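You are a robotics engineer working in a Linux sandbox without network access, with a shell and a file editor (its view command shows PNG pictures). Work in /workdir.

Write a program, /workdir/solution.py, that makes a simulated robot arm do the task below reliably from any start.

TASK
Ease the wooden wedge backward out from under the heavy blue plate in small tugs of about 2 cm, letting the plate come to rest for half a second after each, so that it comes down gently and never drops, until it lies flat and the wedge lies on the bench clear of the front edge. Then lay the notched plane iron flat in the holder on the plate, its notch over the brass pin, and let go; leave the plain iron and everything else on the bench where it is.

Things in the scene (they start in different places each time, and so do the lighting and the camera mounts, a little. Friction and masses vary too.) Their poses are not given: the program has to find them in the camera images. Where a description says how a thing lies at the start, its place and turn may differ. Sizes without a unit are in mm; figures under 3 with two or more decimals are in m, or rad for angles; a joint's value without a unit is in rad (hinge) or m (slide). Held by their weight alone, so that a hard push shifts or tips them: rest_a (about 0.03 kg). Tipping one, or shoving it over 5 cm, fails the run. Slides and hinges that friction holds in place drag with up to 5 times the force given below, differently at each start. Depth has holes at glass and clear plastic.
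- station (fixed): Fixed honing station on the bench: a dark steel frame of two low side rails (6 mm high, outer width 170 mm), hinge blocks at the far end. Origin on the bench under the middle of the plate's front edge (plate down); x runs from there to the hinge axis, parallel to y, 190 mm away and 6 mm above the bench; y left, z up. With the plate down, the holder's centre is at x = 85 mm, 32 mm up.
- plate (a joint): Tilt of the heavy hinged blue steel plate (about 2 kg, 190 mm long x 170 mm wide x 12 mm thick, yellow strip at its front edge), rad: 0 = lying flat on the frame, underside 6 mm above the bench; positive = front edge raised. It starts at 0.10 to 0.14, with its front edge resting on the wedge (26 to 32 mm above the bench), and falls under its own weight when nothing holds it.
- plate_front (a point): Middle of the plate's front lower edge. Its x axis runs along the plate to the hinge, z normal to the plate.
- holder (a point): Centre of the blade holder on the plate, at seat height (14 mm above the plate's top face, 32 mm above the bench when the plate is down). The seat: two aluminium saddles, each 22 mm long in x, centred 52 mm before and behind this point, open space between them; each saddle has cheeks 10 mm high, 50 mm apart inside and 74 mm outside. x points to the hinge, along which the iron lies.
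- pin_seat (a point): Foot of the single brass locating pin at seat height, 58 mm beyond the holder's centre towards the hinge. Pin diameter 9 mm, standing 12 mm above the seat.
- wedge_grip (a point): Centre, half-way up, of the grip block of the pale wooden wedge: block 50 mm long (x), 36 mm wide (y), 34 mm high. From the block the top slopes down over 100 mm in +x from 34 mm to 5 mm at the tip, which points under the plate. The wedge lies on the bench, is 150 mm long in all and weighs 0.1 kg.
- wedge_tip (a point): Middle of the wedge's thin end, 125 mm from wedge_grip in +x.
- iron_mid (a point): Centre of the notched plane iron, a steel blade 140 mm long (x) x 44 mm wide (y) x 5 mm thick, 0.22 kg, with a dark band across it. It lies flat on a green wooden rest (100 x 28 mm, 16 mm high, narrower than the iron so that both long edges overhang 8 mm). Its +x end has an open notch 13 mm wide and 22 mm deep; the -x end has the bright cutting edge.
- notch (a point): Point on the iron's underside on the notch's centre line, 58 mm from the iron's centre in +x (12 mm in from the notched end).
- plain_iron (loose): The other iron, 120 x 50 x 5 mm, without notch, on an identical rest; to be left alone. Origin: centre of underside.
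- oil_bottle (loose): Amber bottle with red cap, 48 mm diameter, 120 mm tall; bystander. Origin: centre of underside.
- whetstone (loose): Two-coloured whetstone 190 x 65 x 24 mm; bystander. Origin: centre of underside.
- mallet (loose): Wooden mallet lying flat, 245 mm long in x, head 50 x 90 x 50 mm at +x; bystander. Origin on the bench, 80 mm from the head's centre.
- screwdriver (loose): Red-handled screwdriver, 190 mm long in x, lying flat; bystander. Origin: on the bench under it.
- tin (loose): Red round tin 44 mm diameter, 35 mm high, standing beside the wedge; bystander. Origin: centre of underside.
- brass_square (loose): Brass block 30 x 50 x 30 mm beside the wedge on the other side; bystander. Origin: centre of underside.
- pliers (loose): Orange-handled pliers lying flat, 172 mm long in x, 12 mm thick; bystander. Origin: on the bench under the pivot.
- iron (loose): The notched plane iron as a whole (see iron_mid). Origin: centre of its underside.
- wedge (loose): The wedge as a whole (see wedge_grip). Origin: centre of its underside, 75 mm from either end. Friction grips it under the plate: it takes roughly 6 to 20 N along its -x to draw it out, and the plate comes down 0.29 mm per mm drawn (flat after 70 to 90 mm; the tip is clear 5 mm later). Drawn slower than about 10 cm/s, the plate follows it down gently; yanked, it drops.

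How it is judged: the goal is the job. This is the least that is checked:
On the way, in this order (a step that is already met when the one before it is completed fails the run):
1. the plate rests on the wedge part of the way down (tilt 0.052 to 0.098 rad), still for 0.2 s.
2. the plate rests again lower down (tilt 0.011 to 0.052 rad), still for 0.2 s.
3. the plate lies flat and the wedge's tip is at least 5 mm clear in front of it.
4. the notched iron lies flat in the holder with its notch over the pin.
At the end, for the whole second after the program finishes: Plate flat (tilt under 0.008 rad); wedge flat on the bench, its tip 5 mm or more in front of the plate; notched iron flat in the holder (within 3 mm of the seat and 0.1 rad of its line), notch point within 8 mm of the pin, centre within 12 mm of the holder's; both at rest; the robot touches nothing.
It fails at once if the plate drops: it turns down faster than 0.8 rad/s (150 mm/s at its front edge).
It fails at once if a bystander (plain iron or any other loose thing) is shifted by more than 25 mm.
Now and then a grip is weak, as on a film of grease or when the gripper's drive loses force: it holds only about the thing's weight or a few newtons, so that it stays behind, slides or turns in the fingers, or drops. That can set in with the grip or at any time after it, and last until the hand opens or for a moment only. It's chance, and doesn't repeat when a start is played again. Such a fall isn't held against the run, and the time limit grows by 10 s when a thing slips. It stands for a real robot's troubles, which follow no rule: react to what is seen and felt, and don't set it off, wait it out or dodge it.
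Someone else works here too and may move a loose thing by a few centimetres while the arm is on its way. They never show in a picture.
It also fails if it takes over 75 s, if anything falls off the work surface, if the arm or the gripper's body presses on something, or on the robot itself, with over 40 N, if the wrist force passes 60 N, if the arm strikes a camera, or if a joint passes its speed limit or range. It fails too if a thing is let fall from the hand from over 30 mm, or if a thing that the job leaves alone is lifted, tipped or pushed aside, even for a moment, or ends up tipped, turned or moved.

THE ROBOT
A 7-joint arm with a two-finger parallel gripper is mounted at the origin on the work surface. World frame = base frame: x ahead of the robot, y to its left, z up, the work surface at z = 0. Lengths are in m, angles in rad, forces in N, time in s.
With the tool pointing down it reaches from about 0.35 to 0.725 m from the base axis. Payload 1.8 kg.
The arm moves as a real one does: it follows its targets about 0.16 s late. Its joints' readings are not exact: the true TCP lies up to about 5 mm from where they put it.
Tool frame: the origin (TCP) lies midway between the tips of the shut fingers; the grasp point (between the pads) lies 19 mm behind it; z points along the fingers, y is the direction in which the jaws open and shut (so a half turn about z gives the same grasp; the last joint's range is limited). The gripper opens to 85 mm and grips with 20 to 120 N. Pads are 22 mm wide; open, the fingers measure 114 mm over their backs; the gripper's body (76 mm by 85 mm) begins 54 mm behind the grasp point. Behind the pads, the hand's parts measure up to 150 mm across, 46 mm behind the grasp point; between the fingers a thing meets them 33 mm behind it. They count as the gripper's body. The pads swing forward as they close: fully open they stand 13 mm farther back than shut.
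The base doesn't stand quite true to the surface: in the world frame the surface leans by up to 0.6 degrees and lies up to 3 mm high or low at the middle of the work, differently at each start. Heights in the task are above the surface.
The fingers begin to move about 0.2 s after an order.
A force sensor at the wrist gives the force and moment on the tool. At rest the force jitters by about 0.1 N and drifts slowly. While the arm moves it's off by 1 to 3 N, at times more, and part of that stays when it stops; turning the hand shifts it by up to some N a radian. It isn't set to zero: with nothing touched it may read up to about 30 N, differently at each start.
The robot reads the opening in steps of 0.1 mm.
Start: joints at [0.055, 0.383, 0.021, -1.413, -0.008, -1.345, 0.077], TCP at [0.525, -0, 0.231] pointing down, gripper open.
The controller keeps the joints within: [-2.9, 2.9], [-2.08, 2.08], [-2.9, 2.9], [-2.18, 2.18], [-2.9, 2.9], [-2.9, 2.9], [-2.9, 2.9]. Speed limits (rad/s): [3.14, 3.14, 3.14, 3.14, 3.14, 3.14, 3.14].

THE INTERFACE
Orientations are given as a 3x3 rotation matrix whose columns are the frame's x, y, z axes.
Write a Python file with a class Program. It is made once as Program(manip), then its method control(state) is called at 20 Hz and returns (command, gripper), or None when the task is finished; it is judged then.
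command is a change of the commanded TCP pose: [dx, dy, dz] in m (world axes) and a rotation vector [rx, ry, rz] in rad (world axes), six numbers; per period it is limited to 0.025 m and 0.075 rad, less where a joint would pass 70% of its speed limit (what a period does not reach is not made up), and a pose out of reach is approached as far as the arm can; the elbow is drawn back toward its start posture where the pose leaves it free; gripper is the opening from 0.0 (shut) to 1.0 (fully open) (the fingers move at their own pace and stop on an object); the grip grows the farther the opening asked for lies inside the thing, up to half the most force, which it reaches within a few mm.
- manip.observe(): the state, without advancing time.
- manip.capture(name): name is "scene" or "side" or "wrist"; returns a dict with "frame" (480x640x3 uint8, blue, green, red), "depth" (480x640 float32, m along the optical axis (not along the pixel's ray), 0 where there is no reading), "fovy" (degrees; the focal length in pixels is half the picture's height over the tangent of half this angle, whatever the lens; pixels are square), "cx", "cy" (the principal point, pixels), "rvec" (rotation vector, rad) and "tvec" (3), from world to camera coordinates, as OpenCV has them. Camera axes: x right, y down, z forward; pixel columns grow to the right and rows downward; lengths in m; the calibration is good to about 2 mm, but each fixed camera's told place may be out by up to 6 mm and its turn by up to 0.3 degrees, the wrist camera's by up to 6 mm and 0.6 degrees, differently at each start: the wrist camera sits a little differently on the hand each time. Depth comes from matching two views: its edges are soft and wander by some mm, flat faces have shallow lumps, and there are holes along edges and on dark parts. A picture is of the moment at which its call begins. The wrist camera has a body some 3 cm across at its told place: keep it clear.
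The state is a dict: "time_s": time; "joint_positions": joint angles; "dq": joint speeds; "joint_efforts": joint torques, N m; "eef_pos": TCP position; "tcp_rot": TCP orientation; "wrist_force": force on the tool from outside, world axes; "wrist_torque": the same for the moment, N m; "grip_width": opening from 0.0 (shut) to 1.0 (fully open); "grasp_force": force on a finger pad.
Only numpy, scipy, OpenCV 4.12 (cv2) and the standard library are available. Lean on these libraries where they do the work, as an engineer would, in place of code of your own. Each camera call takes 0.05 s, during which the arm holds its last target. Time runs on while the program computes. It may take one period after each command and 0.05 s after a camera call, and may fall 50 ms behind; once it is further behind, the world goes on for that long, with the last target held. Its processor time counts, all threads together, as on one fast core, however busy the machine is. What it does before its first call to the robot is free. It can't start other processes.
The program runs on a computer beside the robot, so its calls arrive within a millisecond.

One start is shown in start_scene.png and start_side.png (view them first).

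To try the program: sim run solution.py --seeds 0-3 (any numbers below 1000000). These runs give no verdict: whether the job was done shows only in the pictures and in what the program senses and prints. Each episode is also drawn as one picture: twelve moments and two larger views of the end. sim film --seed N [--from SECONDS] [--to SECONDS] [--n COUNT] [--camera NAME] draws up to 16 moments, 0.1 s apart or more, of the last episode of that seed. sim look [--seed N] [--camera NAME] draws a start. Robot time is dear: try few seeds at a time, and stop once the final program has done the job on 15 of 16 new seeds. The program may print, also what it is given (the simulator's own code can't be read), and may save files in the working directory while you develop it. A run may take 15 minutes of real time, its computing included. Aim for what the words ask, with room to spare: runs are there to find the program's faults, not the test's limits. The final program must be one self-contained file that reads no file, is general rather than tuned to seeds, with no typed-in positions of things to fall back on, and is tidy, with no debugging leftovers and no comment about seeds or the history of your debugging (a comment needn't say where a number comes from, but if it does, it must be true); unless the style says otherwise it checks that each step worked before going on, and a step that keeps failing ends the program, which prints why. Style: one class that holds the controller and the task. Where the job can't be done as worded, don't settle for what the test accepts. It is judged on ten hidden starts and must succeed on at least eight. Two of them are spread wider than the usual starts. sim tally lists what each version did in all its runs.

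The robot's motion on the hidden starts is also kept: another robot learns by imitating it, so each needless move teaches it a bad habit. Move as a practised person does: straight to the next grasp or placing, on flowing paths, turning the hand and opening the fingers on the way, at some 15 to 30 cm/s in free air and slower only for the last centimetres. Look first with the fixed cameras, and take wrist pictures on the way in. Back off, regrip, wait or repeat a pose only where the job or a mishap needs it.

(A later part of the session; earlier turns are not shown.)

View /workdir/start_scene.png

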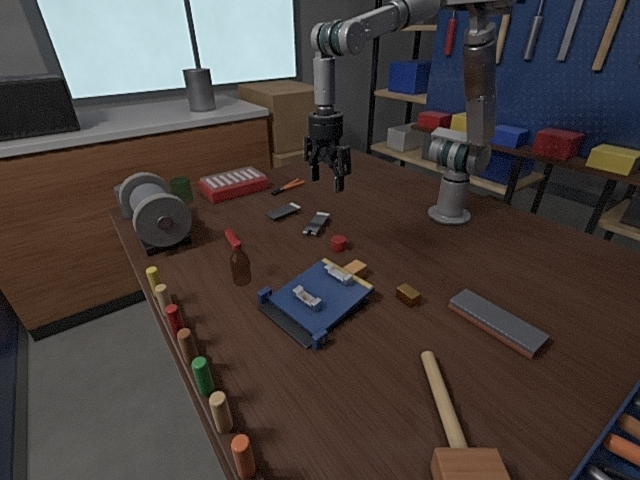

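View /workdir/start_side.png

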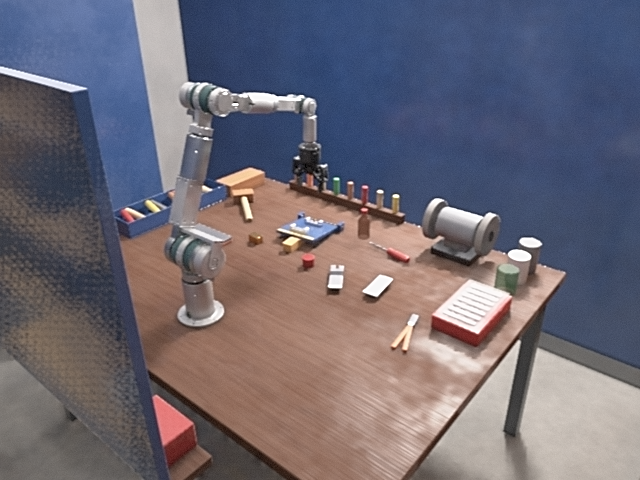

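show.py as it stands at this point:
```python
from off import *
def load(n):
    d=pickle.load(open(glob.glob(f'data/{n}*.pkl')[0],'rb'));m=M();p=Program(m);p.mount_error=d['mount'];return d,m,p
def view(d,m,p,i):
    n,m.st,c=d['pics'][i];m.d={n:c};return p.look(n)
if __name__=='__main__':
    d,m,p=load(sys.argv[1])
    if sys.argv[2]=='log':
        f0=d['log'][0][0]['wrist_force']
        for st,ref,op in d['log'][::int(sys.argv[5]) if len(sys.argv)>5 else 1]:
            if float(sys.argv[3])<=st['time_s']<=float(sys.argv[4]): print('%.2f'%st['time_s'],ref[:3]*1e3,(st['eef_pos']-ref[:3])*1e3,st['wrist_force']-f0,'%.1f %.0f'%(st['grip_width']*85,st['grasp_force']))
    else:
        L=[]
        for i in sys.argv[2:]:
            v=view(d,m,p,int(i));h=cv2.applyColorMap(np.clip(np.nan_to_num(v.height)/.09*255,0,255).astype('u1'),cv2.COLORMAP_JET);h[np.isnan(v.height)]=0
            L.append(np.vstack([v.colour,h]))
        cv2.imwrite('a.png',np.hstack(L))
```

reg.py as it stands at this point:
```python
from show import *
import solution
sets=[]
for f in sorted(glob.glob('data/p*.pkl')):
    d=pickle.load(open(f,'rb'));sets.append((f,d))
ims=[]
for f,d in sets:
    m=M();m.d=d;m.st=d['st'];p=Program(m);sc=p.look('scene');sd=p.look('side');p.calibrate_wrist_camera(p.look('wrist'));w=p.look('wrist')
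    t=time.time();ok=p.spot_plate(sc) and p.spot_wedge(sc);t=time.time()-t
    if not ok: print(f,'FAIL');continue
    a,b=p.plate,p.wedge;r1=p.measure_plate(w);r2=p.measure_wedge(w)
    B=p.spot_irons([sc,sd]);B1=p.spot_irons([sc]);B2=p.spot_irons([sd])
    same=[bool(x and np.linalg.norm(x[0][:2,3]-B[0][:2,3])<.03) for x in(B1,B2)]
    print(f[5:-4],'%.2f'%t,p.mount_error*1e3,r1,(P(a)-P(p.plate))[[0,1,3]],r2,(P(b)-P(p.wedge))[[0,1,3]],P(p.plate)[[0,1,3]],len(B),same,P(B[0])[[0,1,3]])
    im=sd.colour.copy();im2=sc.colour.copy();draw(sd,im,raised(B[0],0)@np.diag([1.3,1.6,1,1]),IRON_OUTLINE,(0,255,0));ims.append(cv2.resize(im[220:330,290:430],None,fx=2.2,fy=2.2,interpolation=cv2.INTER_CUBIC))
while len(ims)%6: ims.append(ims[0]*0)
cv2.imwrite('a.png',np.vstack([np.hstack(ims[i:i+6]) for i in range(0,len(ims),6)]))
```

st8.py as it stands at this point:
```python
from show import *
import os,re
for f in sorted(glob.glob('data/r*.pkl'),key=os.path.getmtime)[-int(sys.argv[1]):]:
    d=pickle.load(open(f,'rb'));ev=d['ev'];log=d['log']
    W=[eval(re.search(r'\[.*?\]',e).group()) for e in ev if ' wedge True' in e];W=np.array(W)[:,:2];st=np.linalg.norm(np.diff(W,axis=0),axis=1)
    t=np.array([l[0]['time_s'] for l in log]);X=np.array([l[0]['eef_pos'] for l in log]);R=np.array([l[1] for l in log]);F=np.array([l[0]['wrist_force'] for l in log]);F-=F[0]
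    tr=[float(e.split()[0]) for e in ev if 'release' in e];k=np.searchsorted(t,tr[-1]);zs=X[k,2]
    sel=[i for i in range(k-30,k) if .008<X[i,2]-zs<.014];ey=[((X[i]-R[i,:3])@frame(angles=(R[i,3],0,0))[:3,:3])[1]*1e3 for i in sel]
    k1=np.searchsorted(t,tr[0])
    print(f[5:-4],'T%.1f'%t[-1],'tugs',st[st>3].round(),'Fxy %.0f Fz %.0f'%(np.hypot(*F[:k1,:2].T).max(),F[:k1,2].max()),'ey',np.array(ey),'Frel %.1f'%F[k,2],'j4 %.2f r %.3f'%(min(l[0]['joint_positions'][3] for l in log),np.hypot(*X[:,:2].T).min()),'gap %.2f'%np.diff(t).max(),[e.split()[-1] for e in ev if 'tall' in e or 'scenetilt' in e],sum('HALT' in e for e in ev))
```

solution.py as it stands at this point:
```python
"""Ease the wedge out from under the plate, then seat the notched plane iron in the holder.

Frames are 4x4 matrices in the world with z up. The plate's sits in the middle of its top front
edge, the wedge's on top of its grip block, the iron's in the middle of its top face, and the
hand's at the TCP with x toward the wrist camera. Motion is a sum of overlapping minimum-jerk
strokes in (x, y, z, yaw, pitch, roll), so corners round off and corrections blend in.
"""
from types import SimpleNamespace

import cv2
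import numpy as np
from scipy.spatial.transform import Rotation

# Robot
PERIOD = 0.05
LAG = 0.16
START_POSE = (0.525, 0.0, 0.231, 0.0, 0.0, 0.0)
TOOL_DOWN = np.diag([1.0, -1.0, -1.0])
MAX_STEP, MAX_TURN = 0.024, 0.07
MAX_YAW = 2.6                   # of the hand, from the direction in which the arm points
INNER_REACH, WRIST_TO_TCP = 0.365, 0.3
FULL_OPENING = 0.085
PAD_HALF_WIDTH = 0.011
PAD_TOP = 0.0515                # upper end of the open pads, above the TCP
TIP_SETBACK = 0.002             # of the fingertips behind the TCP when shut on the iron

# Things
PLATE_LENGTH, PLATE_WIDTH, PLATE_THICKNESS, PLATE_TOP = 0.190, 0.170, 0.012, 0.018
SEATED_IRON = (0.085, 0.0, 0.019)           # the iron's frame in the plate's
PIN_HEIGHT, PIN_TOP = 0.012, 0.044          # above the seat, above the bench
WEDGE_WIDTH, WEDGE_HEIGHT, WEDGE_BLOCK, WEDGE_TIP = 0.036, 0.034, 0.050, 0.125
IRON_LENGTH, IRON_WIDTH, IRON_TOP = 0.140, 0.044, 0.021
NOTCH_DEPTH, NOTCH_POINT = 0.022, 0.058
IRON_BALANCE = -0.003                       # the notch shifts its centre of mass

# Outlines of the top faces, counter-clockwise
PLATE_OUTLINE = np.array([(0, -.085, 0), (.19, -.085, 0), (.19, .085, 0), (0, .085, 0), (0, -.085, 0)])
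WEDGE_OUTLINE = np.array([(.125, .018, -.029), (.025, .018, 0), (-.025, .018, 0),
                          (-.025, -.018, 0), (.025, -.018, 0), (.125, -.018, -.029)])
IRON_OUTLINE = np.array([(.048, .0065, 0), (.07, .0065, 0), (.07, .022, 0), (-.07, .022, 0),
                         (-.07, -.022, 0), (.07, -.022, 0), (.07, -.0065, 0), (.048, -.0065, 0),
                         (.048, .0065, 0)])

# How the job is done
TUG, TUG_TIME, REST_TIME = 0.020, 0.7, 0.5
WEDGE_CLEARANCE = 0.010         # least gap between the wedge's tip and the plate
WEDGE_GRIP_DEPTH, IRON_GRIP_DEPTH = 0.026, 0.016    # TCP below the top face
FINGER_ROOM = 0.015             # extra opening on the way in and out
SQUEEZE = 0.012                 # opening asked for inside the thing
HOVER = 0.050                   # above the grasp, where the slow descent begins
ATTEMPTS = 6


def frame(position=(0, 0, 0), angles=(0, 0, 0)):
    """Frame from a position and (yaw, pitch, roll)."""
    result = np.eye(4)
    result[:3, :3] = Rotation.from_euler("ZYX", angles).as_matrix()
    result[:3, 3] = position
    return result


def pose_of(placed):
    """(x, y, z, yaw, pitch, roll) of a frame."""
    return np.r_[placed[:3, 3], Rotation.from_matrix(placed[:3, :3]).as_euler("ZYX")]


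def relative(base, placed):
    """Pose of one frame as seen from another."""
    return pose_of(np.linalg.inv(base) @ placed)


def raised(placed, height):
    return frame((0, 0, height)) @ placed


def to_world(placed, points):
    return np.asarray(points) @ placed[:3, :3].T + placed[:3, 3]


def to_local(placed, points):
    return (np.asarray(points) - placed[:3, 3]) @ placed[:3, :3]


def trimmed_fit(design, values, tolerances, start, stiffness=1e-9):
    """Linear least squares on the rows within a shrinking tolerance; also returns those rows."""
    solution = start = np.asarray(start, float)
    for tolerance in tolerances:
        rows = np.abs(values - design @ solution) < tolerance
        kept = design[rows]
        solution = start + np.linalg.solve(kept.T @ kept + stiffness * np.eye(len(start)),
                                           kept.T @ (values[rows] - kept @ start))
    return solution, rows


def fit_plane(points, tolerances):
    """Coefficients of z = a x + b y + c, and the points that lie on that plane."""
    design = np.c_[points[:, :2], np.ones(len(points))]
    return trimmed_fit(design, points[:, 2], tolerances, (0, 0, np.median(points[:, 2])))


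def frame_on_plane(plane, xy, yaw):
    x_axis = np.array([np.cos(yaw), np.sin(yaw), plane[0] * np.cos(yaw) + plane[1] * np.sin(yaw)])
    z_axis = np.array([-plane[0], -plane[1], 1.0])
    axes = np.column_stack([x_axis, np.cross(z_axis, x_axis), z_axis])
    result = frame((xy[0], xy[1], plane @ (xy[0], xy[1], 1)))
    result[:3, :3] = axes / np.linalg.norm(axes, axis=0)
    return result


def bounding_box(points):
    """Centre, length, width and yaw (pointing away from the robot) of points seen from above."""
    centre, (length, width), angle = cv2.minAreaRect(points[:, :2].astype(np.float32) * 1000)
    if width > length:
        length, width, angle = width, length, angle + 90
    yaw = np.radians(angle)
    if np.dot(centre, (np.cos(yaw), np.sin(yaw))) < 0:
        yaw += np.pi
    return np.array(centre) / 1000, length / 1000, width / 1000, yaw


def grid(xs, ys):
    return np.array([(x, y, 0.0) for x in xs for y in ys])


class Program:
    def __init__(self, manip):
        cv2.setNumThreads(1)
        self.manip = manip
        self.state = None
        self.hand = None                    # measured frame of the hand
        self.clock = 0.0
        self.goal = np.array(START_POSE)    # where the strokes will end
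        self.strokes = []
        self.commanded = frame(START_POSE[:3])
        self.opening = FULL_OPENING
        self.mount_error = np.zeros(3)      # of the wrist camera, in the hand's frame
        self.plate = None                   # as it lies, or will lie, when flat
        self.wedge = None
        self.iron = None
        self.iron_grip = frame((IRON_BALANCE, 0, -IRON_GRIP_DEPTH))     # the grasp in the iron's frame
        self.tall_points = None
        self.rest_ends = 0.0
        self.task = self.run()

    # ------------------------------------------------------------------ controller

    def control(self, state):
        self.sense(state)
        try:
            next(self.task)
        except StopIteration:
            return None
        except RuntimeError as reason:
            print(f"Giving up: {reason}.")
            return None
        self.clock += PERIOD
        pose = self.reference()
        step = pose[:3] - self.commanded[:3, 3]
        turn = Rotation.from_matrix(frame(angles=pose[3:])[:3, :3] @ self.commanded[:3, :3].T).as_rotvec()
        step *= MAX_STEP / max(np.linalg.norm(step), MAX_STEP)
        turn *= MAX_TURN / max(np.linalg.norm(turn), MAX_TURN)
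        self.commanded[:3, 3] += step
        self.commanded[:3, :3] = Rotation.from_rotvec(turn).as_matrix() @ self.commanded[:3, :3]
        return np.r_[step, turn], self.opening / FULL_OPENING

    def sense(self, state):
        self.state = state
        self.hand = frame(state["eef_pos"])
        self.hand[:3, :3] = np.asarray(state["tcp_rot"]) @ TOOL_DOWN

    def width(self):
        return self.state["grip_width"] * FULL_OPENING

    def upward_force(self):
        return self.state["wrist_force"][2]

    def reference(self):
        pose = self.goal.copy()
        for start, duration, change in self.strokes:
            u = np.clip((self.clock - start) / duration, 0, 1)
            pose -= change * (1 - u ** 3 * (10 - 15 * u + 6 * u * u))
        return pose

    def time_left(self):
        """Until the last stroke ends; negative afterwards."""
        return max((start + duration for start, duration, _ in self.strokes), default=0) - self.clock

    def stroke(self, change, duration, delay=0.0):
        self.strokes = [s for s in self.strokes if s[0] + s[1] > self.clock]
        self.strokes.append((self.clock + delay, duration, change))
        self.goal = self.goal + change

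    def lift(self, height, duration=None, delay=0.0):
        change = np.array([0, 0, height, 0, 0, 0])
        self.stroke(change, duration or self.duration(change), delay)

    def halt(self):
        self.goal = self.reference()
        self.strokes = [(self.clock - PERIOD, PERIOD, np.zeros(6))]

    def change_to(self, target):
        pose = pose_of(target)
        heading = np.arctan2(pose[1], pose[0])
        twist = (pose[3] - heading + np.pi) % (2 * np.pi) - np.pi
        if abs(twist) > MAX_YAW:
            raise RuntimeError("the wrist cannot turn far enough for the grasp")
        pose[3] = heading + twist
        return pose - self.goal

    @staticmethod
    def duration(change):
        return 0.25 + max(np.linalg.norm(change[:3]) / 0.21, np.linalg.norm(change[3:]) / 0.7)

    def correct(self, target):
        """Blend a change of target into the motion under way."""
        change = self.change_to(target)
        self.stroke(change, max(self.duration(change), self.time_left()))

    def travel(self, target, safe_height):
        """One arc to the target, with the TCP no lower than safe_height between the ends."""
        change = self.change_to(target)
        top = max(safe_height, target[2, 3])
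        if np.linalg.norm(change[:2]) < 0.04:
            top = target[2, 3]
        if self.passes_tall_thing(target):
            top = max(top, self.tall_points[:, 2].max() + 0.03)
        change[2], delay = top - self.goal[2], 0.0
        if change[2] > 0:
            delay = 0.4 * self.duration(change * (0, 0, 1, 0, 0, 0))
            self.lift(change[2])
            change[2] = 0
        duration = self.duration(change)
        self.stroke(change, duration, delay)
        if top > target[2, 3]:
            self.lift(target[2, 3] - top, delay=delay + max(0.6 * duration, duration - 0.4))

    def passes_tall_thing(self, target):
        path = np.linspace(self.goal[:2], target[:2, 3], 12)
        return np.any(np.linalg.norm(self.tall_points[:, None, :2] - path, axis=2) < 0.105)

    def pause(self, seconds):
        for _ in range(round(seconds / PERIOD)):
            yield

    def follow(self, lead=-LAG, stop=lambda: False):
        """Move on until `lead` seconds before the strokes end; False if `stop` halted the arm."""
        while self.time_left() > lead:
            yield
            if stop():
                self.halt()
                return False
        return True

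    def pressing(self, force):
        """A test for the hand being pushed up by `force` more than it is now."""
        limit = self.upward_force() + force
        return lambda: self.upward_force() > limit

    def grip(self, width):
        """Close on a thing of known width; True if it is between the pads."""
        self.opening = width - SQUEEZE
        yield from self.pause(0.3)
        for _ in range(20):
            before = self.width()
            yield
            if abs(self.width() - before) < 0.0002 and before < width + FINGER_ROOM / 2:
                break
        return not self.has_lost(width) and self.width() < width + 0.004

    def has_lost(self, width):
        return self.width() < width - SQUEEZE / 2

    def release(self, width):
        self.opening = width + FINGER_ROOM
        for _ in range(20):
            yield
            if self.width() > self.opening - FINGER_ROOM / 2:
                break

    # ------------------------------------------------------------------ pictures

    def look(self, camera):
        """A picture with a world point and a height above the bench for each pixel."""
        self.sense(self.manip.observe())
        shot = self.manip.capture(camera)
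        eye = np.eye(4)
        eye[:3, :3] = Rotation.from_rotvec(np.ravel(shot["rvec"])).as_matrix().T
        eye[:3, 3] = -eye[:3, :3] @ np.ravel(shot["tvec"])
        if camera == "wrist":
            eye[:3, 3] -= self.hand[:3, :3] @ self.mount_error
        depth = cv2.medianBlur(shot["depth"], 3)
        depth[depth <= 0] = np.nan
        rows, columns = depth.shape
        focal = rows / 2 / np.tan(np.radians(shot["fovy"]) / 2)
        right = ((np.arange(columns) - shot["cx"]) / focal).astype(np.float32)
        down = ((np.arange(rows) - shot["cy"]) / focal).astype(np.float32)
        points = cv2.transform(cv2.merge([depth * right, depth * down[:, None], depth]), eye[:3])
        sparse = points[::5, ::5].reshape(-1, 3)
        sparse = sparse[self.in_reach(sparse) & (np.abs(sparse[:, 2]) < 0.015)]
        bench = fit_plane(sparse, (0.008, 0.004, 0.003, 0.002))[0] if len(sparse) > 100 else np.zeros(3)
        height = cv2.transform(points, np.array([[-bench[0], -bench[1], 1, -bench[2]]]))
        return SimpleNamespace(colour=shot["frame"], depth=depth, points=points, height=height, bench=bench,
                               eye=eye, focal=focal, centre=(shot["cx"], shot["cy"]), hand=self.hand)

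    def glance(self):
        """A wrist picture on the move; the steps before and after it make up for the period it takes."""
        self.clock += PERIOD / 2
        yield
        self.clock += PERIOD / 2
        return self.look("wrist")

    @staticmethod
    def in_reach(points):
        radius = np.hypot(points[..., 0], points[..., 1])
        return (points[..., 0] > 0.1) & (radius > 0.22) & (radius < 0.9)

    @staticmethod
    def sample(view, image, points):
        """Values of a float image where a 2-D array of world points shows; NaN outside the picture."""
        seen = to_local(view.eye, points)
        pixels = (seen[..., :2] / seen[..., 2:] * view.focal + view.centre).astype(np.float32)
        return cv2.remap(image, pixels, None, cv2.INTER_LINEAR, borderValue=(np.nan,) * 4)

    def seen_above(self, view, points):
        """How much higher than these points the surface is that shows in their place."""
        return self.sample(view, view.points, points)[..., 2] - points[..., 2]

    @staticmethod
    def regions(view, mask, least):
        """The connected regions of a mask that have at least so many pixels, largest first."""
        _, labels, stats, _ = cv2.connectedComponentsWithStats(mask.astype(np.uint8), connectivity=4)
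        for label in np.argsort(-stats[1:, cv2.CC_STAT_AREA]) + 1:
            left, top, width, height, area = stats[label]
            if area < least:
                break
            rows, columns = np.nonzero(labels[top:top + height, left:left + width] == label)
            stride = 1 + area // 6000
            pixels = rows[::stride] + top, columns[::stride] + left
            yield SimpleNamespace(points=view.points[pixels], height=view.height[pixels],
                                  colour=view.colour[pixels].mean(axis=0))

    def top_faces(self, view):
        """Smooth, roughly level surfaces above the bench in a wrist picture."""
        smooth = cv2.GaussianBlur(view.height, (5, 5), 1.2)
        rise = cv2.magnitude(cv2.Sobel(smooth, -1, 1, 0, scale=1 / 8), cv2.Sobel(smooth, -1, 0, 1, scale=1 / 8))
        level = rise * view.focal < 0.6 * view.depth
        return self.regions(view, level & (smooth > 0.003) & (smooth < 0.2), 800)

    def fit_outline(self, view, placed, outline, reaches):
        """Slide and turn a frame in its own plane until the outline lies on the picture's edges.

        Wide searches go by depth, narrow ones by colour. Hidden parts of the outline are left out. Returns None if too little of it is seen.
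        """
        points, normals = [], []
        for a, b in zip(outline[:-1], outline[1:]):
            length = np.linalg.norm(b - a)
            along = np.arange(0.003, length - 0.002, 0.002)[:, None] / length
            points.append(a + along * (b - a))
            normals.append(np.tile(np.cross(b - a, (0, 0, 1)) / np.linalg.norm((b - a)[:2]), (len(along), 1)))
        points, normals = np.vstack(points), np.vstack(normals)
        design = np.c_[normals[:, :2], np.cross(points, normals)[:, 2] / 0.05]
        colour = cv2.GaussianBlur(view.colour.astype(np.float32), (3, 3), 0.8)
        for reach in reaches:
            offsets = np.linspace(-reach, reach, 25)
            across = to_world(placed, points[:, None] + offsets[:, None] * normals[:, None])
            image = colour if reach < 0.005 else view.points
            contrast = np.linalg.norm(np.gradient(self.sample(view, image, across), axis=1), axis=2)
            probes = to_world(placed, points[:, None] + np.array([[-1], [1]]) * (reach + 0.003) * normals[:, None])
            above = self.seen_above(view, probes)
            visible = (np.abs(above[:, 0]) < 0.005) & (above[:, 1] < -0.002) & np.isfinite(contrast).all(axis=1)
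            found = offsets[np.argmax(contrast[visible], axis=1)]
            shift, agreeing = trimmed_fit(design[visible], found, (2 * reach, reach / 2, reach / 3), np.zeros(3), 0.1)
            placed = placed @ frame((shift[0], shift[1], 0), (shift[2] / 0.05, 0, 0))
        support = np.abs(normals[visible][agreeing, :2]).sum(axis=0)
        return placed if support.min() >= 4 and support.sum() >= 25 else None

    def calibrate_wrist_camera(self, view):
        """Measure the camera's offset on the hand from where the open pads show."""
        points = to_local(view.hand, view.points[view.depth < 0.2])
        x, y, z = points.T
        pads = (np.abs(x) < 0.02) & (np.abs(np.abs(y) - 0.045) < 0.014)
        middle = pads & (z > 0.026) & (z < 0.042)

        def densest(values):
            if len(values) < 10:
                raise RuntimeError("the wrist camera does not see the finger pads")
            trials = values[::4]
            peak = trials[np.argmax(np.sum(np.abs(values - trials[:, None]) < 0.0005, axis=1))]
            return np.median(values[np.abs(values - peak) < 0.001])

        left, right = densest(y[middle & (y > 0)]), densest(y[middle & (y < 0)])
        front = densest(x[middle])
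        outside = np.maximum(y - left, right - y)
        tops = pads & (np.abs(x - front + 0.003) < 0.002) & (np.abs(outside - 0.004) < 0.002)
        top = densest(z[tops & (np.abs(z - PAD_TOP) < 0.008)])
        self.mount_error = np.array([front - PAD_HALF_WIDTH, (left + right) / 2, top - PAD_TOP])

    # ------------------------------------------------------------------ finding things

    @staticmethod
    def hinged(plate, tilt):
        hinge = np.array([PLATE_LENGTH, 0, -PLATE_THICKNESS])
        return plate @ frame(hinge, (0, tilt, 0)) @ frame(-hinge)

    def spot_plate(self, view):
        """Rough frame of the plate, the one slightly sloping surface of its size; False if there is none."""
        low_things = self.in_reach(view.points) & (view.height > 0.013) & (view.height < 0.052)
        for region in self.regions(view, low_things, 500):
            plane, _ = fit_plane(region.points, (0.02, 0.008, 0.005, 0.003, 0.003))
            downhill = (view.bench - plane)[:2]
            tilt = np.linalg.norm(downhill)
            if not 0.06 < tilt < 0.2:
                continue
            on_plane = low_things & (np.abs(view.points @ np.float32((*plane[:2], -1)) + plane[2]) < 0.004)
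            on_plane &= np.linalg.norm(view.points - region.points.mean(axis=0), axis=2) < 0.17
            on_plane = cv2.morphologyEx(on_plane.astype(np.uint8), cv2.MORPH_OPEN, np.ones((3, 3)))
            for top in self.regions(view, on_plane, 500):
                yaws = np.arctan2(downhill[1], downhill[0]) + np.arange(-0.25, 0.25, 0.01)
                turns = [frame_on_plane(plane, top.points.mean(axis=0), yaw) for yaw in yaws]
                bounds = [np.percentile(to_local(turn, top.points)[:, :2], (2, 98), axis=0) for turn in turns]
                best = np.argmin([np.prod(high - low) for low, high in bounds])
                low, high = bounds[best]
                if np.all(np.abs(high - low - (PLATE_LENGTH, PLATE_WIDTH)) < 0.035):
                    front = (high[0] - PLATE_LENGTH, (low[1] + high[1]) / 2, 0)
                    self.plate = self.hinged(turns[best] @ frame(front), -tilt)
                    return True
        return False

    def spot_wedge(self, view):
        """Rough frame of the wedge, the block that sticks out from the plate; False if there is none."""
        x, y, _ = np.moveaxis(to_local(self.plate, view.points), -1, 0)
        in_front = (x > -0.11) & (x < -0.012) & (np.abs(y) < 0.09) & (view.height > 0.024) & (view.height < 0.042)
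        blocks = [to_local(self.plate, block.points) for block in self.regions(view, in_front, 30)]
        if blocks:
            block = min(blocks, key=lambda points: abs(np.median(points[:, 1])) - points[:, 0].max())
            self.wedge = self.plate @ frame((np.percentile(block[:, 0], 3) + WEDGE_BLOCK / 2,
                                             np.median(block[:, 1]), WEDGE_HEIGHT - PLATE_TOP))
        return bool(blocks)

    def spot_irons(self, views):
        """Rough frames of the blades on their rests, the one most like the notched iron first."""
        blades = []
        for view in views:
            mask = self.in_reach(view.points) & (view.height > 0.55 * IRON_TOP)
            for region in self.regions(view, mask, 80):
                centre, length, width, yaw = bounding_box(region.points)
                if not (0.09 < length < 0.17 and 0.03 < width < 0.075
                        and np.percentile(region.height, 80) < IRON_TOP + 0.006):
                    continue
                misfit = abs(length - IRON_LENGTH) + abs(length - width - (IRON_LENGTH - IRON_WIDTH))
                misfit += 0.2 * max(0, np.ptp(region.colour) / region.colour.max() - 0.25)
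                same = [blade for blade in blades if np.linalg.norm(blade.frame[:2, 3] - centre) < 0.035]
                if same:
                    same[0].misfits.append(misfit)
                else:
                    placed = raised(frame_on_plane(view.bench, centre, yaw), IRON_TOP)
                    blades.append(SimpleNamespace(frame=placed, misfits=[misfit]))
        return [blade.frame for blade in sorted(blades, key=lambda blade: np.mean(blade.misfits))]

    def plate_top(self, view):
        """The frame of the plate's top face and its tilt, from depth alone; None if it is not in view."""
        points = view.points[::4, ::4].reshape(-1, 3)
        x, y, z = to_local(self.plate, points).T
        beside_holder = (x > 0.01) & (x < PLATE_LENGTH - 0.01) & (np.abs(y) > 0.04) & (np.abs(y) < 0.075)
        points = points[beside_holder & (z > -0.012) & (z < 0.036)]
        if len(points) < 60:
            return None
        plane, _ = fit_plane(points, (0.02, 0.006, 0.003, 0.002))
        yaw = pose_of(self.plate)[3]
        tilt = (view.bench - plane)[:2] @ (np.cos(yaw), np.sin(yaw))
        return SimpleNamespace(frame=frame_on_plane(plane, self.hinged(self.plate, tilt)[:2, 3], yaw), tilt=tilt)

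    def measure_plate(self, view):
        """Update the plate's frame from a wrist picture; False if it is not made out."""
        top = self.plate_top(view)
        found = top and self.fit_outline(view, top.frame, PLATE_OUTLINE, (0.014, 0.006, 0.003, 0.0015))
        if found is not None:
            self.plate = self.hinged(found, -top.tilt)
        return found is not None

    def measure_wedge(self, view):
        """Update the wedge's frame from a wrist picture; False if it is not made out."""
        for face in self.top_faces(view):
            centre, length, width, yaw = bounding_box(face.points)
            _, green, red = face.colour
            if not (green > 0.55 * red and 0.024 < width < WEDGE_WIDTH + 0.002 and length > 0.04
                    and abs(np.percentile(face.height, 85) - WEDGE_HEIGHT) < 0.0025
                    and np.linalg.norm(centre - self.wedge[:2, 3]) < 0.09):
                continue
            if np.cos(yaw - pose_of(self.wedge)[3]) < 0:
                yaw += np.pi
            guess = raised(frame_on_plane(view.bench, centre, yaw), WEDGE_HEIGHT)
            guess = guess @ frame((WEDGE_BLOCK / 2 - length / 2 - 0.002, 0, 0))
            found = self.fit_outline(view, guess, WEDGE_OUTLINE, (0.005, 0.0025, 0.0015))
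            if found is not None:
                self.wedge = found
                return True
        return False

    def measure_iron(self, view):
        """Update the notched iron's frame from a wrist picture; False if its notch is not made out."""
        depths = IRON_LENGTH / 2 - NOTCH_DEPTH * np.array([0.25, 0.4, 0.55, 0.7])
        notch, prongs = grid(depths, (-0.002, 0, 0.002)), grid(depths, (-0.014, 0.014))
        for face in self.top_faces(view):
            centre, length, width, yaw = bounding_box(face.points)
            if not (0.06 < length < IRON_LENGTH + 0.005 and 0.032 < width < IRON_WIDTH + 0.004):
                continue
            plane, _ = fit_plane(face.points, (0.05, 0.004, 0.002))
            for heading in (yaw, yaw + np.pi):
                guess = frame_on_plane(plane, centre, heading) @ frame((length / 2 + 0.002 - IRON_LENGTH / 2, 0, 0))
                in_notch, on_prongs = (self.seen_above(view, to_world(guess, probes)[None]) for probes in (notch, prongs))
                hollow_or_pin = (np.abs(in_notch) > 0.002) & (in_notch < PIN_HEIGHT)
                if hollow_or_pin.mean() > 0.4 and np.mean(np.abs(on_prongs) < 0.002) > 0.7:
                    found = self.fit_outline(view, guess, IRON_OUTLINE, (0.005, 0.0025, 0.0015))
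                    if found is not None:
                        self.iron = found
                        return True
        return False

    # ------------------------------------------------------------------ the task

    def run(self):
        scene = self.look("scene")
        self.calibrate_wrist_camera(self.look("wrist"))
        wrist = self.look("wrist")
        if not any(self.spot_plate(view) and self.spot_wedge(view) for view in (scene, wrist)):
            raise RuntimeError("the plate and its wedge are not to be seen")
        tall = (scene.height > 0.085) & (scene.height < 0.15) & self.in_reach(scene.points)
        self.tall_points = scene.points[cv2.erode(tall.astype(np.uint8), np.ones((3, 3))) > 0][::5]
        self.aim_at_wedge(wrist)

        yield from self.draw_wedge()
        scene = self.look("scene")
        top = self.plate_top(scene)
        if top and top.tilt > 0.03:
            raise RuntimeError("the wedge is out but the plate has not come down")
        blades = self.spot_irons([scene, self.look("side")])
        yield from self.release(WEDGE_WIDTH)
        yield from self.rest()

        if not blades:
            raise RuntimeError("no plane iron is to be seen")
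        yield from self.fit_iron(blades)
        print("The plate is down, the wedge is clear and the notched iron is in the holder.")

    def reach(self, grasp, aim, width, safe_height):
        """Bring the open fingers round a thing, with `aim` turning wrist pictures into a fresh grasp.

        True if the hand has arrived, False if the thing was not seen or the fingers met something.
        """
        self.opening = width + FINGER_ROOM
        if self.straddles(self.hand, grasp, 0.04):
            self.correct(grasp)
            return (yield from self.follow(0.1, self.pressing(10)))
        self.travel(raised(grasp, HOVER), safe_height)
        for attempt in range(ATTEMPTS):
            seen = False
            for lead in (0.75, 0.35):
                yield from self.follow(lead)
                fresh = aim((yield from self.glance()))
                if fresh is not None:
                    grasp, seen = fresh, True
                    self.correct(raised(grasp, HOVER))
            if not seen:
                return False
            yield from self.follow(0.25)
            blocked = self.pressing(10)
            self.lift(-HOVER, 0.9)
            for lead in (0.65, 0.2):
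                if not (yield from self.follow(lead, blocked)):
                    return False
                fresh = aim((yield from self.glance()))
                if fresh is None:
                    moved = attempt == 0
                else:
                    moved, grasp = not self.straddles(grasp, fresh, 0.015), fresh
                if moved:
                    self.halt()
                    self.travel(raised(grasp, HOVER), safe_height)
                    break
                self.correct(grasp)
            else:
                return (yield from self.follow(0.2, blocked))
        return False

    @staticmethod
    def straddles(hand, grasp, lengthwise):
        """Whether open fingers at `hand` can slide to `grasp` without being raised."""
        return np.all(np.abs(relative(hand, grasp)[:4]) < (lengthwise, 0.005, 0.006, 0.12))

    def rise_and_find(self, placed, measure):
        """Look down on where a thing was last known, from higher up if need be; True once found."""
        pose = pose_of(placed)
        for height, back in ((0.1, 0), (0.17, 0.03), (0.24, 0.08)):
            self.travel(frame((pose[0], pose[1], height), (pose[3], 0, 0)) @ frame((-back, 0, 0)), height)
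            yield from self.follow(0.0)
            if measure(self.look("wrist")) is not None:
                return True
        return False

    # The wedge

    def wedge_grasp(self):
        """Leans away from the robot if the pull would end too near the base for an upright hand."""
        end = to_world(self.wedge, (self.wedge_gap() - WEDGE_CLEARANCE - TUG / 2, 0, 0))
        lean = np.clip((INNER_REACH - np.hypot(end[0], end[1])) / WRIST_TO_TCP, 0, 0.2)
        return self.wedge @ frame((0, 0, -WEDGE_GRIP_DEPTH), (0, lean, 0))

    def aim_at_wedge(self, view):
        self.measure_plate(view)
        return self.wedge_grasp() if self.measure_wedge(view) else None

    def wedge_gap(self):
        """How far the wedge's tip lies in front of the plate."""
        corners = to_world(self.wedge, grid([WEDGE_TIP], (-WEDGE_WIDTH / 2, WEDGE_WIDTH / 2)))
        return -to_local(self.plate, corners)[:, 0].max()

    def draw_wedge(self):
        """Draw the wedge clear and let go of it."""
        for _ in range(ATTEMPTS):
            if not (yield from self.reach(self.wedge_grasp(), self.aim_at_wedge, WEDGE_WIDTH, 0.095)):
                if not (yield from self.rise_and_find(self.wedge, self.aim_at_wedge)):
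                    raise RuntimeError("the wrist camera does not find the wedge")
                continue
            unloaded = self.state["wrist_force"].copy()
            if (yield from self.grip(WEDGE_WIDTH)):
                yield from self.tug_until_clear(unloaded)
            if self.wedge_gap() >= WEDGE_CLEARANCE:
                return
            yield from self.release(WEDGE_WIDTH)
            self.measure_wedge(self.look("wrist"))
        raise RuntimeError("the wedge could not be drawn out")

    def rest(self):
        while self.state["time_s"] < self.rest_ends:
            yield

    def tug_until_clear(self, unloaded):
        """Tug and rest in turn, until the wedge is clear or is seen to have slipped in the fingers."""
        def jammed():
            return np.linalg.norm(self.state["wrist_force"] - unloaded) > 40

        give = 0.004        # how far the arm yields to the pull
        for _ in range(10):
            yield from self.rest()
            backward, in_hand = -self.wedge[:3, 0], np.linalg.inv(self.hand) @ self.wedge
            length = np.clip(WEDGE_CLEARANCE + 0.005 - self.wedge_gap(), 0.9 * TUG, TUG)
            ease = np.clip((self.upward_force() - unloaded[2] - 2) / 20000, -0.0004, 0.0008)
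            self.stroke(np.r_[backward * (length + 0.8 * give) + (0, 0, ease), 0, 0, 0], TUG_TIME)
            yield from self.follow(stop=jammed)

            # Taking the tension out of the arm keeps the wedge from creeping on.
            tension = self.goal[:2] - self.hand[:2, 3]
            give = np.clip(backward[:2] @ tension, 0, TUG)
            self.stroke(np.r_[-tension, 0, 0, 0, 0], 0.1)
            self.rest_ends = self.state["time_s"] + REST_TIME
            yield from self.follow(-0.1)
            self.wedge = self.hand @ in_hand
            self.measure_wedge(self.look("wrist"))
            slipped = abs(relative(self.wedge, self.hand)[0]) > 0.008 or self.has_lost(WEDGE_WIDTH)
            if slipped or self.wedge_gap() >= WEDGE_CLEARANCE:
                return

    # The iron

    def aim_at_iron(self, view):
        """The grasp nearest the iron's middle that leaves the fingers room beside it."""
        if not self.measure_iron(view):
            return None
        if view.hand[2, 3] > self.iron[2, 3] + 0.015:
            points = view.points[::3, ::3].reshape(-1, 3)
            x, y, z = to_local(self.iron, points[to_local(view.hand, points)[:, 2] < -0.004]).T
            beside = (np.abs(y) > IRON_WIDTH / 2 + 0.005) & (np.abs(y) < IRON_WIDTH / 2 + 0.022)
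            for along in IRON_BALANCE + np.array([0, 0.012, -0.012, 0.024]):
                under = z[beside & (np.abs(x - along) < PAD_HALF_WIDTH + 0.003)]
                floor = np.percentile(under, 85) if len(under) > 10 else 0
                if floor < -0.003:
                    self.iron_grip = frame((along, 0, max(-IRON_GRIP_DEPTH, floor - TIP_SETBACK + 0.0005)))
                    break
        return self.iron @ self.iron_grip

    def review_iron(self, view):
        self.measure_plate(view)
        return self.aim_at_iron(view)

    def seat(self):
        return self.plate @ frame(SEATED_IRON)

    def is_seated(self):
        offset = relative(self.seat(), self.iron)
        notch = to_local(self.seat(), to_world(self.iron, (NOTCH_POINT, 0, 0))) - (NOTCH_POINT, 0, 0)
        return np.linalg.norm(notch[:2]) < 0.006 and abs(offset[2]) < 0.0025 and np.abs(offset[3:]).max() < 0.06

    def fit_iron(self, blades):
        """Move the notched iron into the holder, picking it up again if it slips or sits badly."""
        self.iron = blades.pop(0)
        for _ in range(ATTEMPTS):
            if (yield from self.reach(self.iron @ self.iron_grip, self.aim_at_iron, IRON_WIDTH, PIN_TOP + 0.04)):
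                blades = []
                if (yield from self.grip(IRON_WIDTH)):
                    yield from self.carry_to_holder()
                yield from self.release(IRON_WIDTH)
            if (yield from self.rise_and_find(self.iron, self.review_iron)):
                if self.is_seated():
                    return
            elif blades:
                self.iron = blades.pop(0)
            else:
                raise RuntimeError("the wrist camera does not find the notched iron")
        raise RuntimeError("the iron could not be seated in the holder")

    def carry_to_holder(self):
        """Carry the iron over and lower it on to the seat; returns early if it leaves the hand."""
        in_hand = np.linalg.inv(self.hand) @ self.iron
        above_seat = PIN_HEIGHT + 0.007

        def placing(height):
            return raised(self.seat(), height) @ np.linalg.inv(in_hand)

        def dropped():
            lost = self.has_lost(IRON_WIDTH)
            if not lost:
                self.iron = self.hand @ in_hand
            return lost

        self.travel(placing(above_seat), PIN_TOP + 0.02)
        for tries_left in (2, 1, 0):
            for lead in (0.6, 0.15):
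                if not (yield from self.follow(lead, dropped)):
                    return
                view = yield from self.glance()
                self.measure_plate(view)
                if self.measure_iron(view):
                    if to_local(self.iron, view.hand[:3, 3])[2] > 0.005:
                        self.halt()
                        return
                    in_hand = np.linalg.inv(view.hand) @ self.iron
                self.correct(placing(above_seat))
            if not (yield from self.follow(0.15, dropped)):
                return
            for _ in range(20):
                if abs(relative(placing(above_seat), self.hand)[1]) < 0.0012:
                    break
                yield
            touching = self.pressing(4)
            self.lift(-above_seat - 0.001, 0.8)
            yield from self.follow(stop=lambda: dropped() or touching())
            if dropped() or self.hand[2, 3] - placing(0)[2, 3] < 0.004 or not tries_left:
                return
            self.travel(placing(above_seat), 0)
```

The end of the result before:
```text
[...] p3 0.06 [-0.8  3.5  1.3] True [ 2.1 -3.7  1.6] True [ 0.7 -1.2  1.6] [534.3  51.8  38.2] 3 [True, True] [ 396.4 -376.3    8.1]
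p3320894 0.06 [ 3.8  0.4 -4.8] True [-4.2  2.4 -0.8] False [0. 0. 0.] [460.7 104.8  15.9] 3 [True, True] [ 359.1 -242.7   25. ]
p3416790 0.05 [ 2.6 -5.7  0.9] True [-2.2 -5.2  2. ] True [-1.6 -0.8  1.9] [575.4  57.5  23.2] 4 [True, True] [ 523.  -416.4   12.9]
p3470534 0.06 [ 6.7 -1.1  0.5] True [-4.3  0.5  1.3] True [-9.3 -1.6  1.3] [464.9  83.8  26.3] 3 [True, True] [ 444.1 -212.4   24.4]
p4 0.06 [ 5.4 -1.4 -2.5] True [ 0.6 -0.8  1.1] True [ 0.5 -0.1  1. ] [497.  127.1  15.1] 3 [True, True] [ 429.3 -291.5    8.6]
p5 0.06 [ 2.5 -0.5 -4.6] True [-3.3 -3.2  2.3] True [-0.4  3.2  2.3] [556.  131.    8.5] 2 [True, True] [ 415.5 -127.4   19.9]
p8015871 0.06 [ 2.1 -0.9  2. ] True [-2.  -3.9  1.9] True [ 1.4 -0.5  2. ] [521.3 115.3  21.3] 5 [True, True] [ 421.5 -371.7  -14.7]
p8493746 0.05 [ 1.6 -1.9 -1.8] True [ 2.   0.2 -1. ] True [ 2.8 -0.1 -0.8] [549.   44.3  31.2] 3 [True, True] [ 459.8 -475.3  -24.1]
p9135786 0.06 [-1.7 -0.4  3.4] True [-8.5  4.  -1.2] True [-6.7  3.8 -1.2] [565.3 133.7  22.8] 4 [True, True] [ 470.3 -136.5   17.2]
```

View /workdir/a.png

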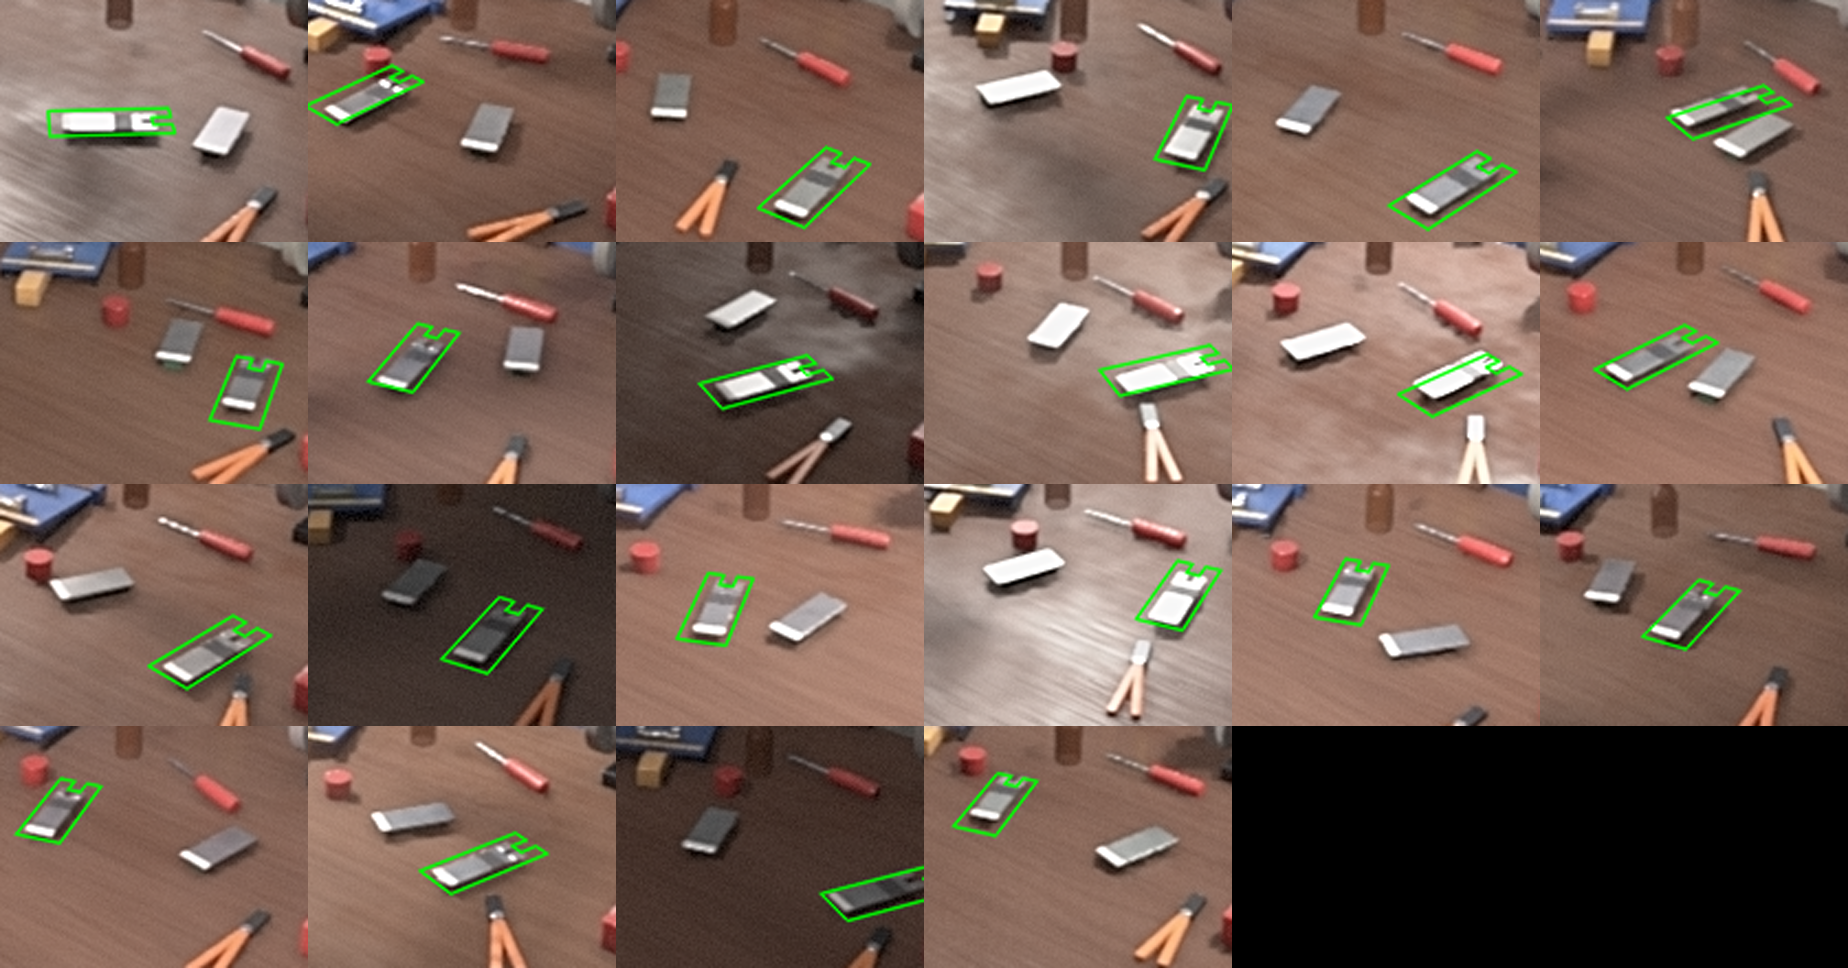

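```bash
cd /workdir; python3 - <<'E'
s=open('solution.py').read()
def rep(a,b):
    global s
    assert s.count(a)==1,a
    s=s.replace(a,b)
rep("""            mask = self.in_reach(view.points) & (view.height > 0.55 * IRON_TOP)
""","""            taller = cv2.dilate((view.height > IRON_TOP + 0.009).astype(np.uint8), np.ones((5, 5)))
            mask = self.in_reach(view.points) & (view.height > 0.55 * IRON_TOP) & (taller == 0)
""")
rep("""0.03 < width < 0.075
                        and np.percentile(region.height, 80) < IRON_TOP + 0.006):""","""0.03 < width < 0.075 and np.linalg.norm(centre) < OUTER_REACH
                        and abs(np.median(region.height) - IRON_TOP) < 0.005):""")
rep("INNER_REACH, WRIST_TO_TCP = 0.365, 0.3","INNER_REACH, OUTER_REACH, WRIST_TO_TCP = 0.365, 0.75, 0.3")
open('solution.py','w').write(s)
E
cat > reg2.py <<'E'
from show import *
import solution,re,builtins
def srt(b,key): 
    b=builtins.sorted(b,key=key);print([(P(x.frame)[:2].round().tolist(),(np.array(x.misfits)*1e3).round().tolist()) for x in b]);return b
solution.sorted=srt
for f in sorted(glob.glob('data/p*.pkl')):
    d=pickle.load(open(f,'rb'));m=M();m.d=d;m.st=d['st'];p=Program(m);p.spot_irons([p.look('scene'),p.look('side')])
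for f in sorted(glob.glob('data/r*.pkl')):
    d,m,p=load(f[5:-4]);out=[];dev={'plate':0,'wedge':0,'iron':0}
    for e in d['ev']:
        w=e.split();i=int(w[1][1:])
        if w[2]=='blades':
            sc=view(d,m,p,i-1);p.spot_irons([sc,view(d,m,p,i)]);out.append('tilt %.3f'%p.plate_top(sc).tilt)
        if w[2] in dev:
            q=np.array(eval(re.search(r'\[.*?\]',e).group()));F=frame(q[:3]/1e3,q[3:]/57.3);setattr(p,w[2],F)
            r=getattr(p,'measure_'+w[2])(view(d,m,p,i))
            if r!=(w[3]=='True') or not r: out.append((i,w[2],w[3],r))
            elif r: dev[w[2]]=max(dev[w[2]],round(float(np.abs(P(getattr(p,w[2]))-q)[:4].max()),1))
    print('   ',f,out,dev)
E
python3 reg2.py
```

```text
[([395.0, -255.0], [13.0, 21.0]), ([484.0, -398.0], [42.0, 30.0])]
[([387.0, 412.0], [10.0]), ([392.0, -166.0], [12.0, 24.0]), ([448.0, -354.0], [35.0, 27.0]), ([689.0, -242.0], [150.0])]
[([371.0, -452.0], [12.0, 5.0]), ([430.0, -149.0], [22.0, 21.0]), ([668.0, 168.0], [29.0]), ([668.0, -263.0], [124.0])]
[([406.0, 288.0], [13.0]), ([505.0, -442.0], [15.0, 14.0]), ([439.0, -163.0], [56.0, 38.0])]
[([352.0, -456.0], [15.0, 8.0]), ([379.0, -181.0], [23.0, 28.0]), ([626.0, 214.0], [63.0]), ([687.0, -281.0], [129.0])]
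[([495.0, -285.0], [16.0, 9.0]), ([732.0, 79.0], [54.0]), ([462.0, -378.0], [61.0, 50.0]), ([664.0, -302.0], [108.0])]
[([489.0, -440.0], [13.0, 8.0]), ([524.0, -298.0], [23.0, 12.0]), ([729.0, 22.0], [70.0])]
[([418.0, -224.0], [12.0, 5.0]), ([555.0, -336.0], [24.0, 31.0]), ([680.0, -258.0], [119.0])]
[([392.0, -353.0], [25.0, 7.0]), ([540.0, -192.0], [51.0, 40.0]), ([670.0, 160.0], [65.0])]
[([491.0, -412.0], [11.0]), ([706.0, 163.0], [21.0]), ([495.0, -224.0], [29.0, 38.0]), ([653.0, -294.0], [76.0])]
[([477.0, -399.0], [25.0, 10.0]), ([418.0, -181.0], [53.0, 43.0]), ([699.0, 74.0], [64.0]), ([647.0, -280.0], [70.0])]
[([396.0, -238.0], [20.0, 13.0]), ([429.0, -342.0], [35.0, 38.0]), ([689.0, 85.0], [61.0]), ([693.0, -266.0], [93.0])]
[([407.0, -438.0], [7.0]), ([390.0, 419.0], [36.0]), ([558.0, 463.0], [43.0]), ([431.0, -204.0], [51.0, 48.0]), ([659.0, -4.0], [54.0]), ([688.0, -280.0], [92.0])]
[([396.0, -376.0], [18.0, 11.0]), ([443.0, -201.0], [45.0, 44.0])]
[([359.0, -243.0], [12.0, 16.0]), ([421.0, -363.0], [66.0, 39.0]), ([510.0, 446.0], [69.0]), ([684.0, -287.0], [126.0])]
[([523.0, -416.0], [13.0, 18.0]), ([455.0, -172.0], [56.0, 41.0]), ([697.0, -272.0], [93.0])]
[([444.0, -212.0], [11.0, 7.0]), ([389.0, 406.0], [53.0]), ([406.0, -386.0], [55.0, 60.0]), ([646.0, 104.0], [94.0])]
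[([429.0, -292.0], [13.0, 8.0]), ([437.0, -142.0], [28.0, 18.0]), ([651.0, 105.0], [74.0])]
[([415.0, -127.0], [11.0, 10.0]), ([499.0, -387.0], [66.0, 42.0])]
[([422.0, -372.0], [20.0, 21.0]), ([463.0, -213.0], [63.0, 52.0])]
[([460.0, -475.0], [23.0, 10.0]), ([430.0, -190.0], [27.0, 21.0]), ([525.0, 460.0], [40.0])]
[([470.0, -137.0], [10.0, 21.0]), ([482.0, -386.0], [51.0, 37.0])]
[([405.0, -410.0], [14.0, 14.0]), ([390.0, -259.0], [62.0, 54.0]), ([674.0, -309.0], [117.0])]
    data/r45_13_17004.pkl ['tilt -0.000', (18, 'iron', 'False', True)] {'plate': 1.4, 'wedge': 0.9, 'iron': 0.2}
[([385.0, -262.0], [13.0, 25.0]), ([390.0, -405.0], [37.0, 41.0]), ([687.0, -279.0], [119.0])]
    data/r46_2_33172.pkl ['tilt 0.011', (29, 'plate', 'False', False)] {'plate': 0.8, 'wedge': 90.8, 'iron': 2.4}
[([394.0, -258.0], [16.0, 19.0]), ([487.0, -397.0], [48.0, 39.0])]
    data/r47_21_26641.pkl ['tilt 0.003'] {'plate': 1.4, 'wedge': 0.4, 'iron': 0.1}
[([394.0, -256.0], [15.0, 20.0]), ([481.0, -398.0], [34.0, 32.0])]
    data/r47_21_46569.pkl ['tilt -0.000'] {'plate': 1.4, 'wedge': 0.4, 'iron': 0.1}
[([381.0, -459.0], [29.0, 17.0]), ([392.0, 405.0], [23.0]), ([432.0, -206.0], [53.0, 44.0]), ([384.0, -5.0], [118.0]), ([684.0, -291.0], [128.0])]
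    data/r47_3_25875.pkl ['tilt -0.009', (21, 'plate', 'False', False)] {'plate': 0.8, 'wedge': 0.5, 'iron': 0.3}
[([409.0, -440.0], [14.0]), ([430.0, -208.0], [51.0, 31.0]), ([688.0, -281.0], [85.0]), ([388.0, 2.0], [94.0])]
    data/r47_3_50788.pkl [(5, 'plate', 'True', False), (6, 'plate', 'True', False), 'tilt -0.010'] {'plate': 0.3, 'wedge': 0.5, 'iron': 0.1}
[([427.0, -292.0], [14.0, 15.0]), ([438.0, -142.0], [38.0, 28.0]), ([415.0, 104.0], [114.0])]
    data/r49_12_54546.pkl ['tilt 0.000'] {'plate': 1.5, 'wedge': 0.3, 'iron': 0.2}
[([454.0, -91.0], [12.0, 11.0]), ([405.0, -376.0], [33.0]), ([423.0, 83.0], [94.0]), ([670.0, -246.0], [114.0])]
    data/r50_13_33176.pkl ['tilt 0.002', (14, 'iron', 'False', False)] {'plate': 1.0, 'wedge': 0.1, 'iron': 0.3}
[([393.0, -377.0], [15.0, 15.0]), ([387.0, 307.0], [30.0]), ([442.0, -200.0], [46.0, 40.0])]
    data/r53_5_13438.pkl ['tilt -0.001'] {'plate': 1.2, 'wedge': 0.1, 'iron': 0.1}
[([373.0, -375.0], [19.0, 31.0]), ([445.0, -138.0], [44.0, 38.0]), ([644.0, -300.0], [110.0])]
    data/r54_12_40428.pkl ['tilt -0.003', (18, 'iron', 'False', True)] {'plate': 1.0, 'wedge': 0.3, 'iron': 0.1}
[([383.0, 429.0], [8.0]), ([395.0, -166.0], [11.0, 18.0]), ([448.0, -354.0], [43.0, 37.0]), ([448.0, 28.0], [101.0]), ([690.0, -241.0], [147.0])]
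    data/r54_3_62434.pkl ['tilt -0.002', (14, 'iron', 'False', False), (19, 'plate', 'False', True)] {'plate': 0.9, 'wedge': 0.2, 'iron': 0.1}
[([415.0, -128.0], [8.0, 12.0]), ([498.0, -387.0], [55.0, 33.0]), ([462.0, 132.0], [95.0])]
    data/r55_13_34316.pkl ['tilt -0.001'] {'plate': 1.3, 'wedge': 0.2, 'iron': 0.1}
```

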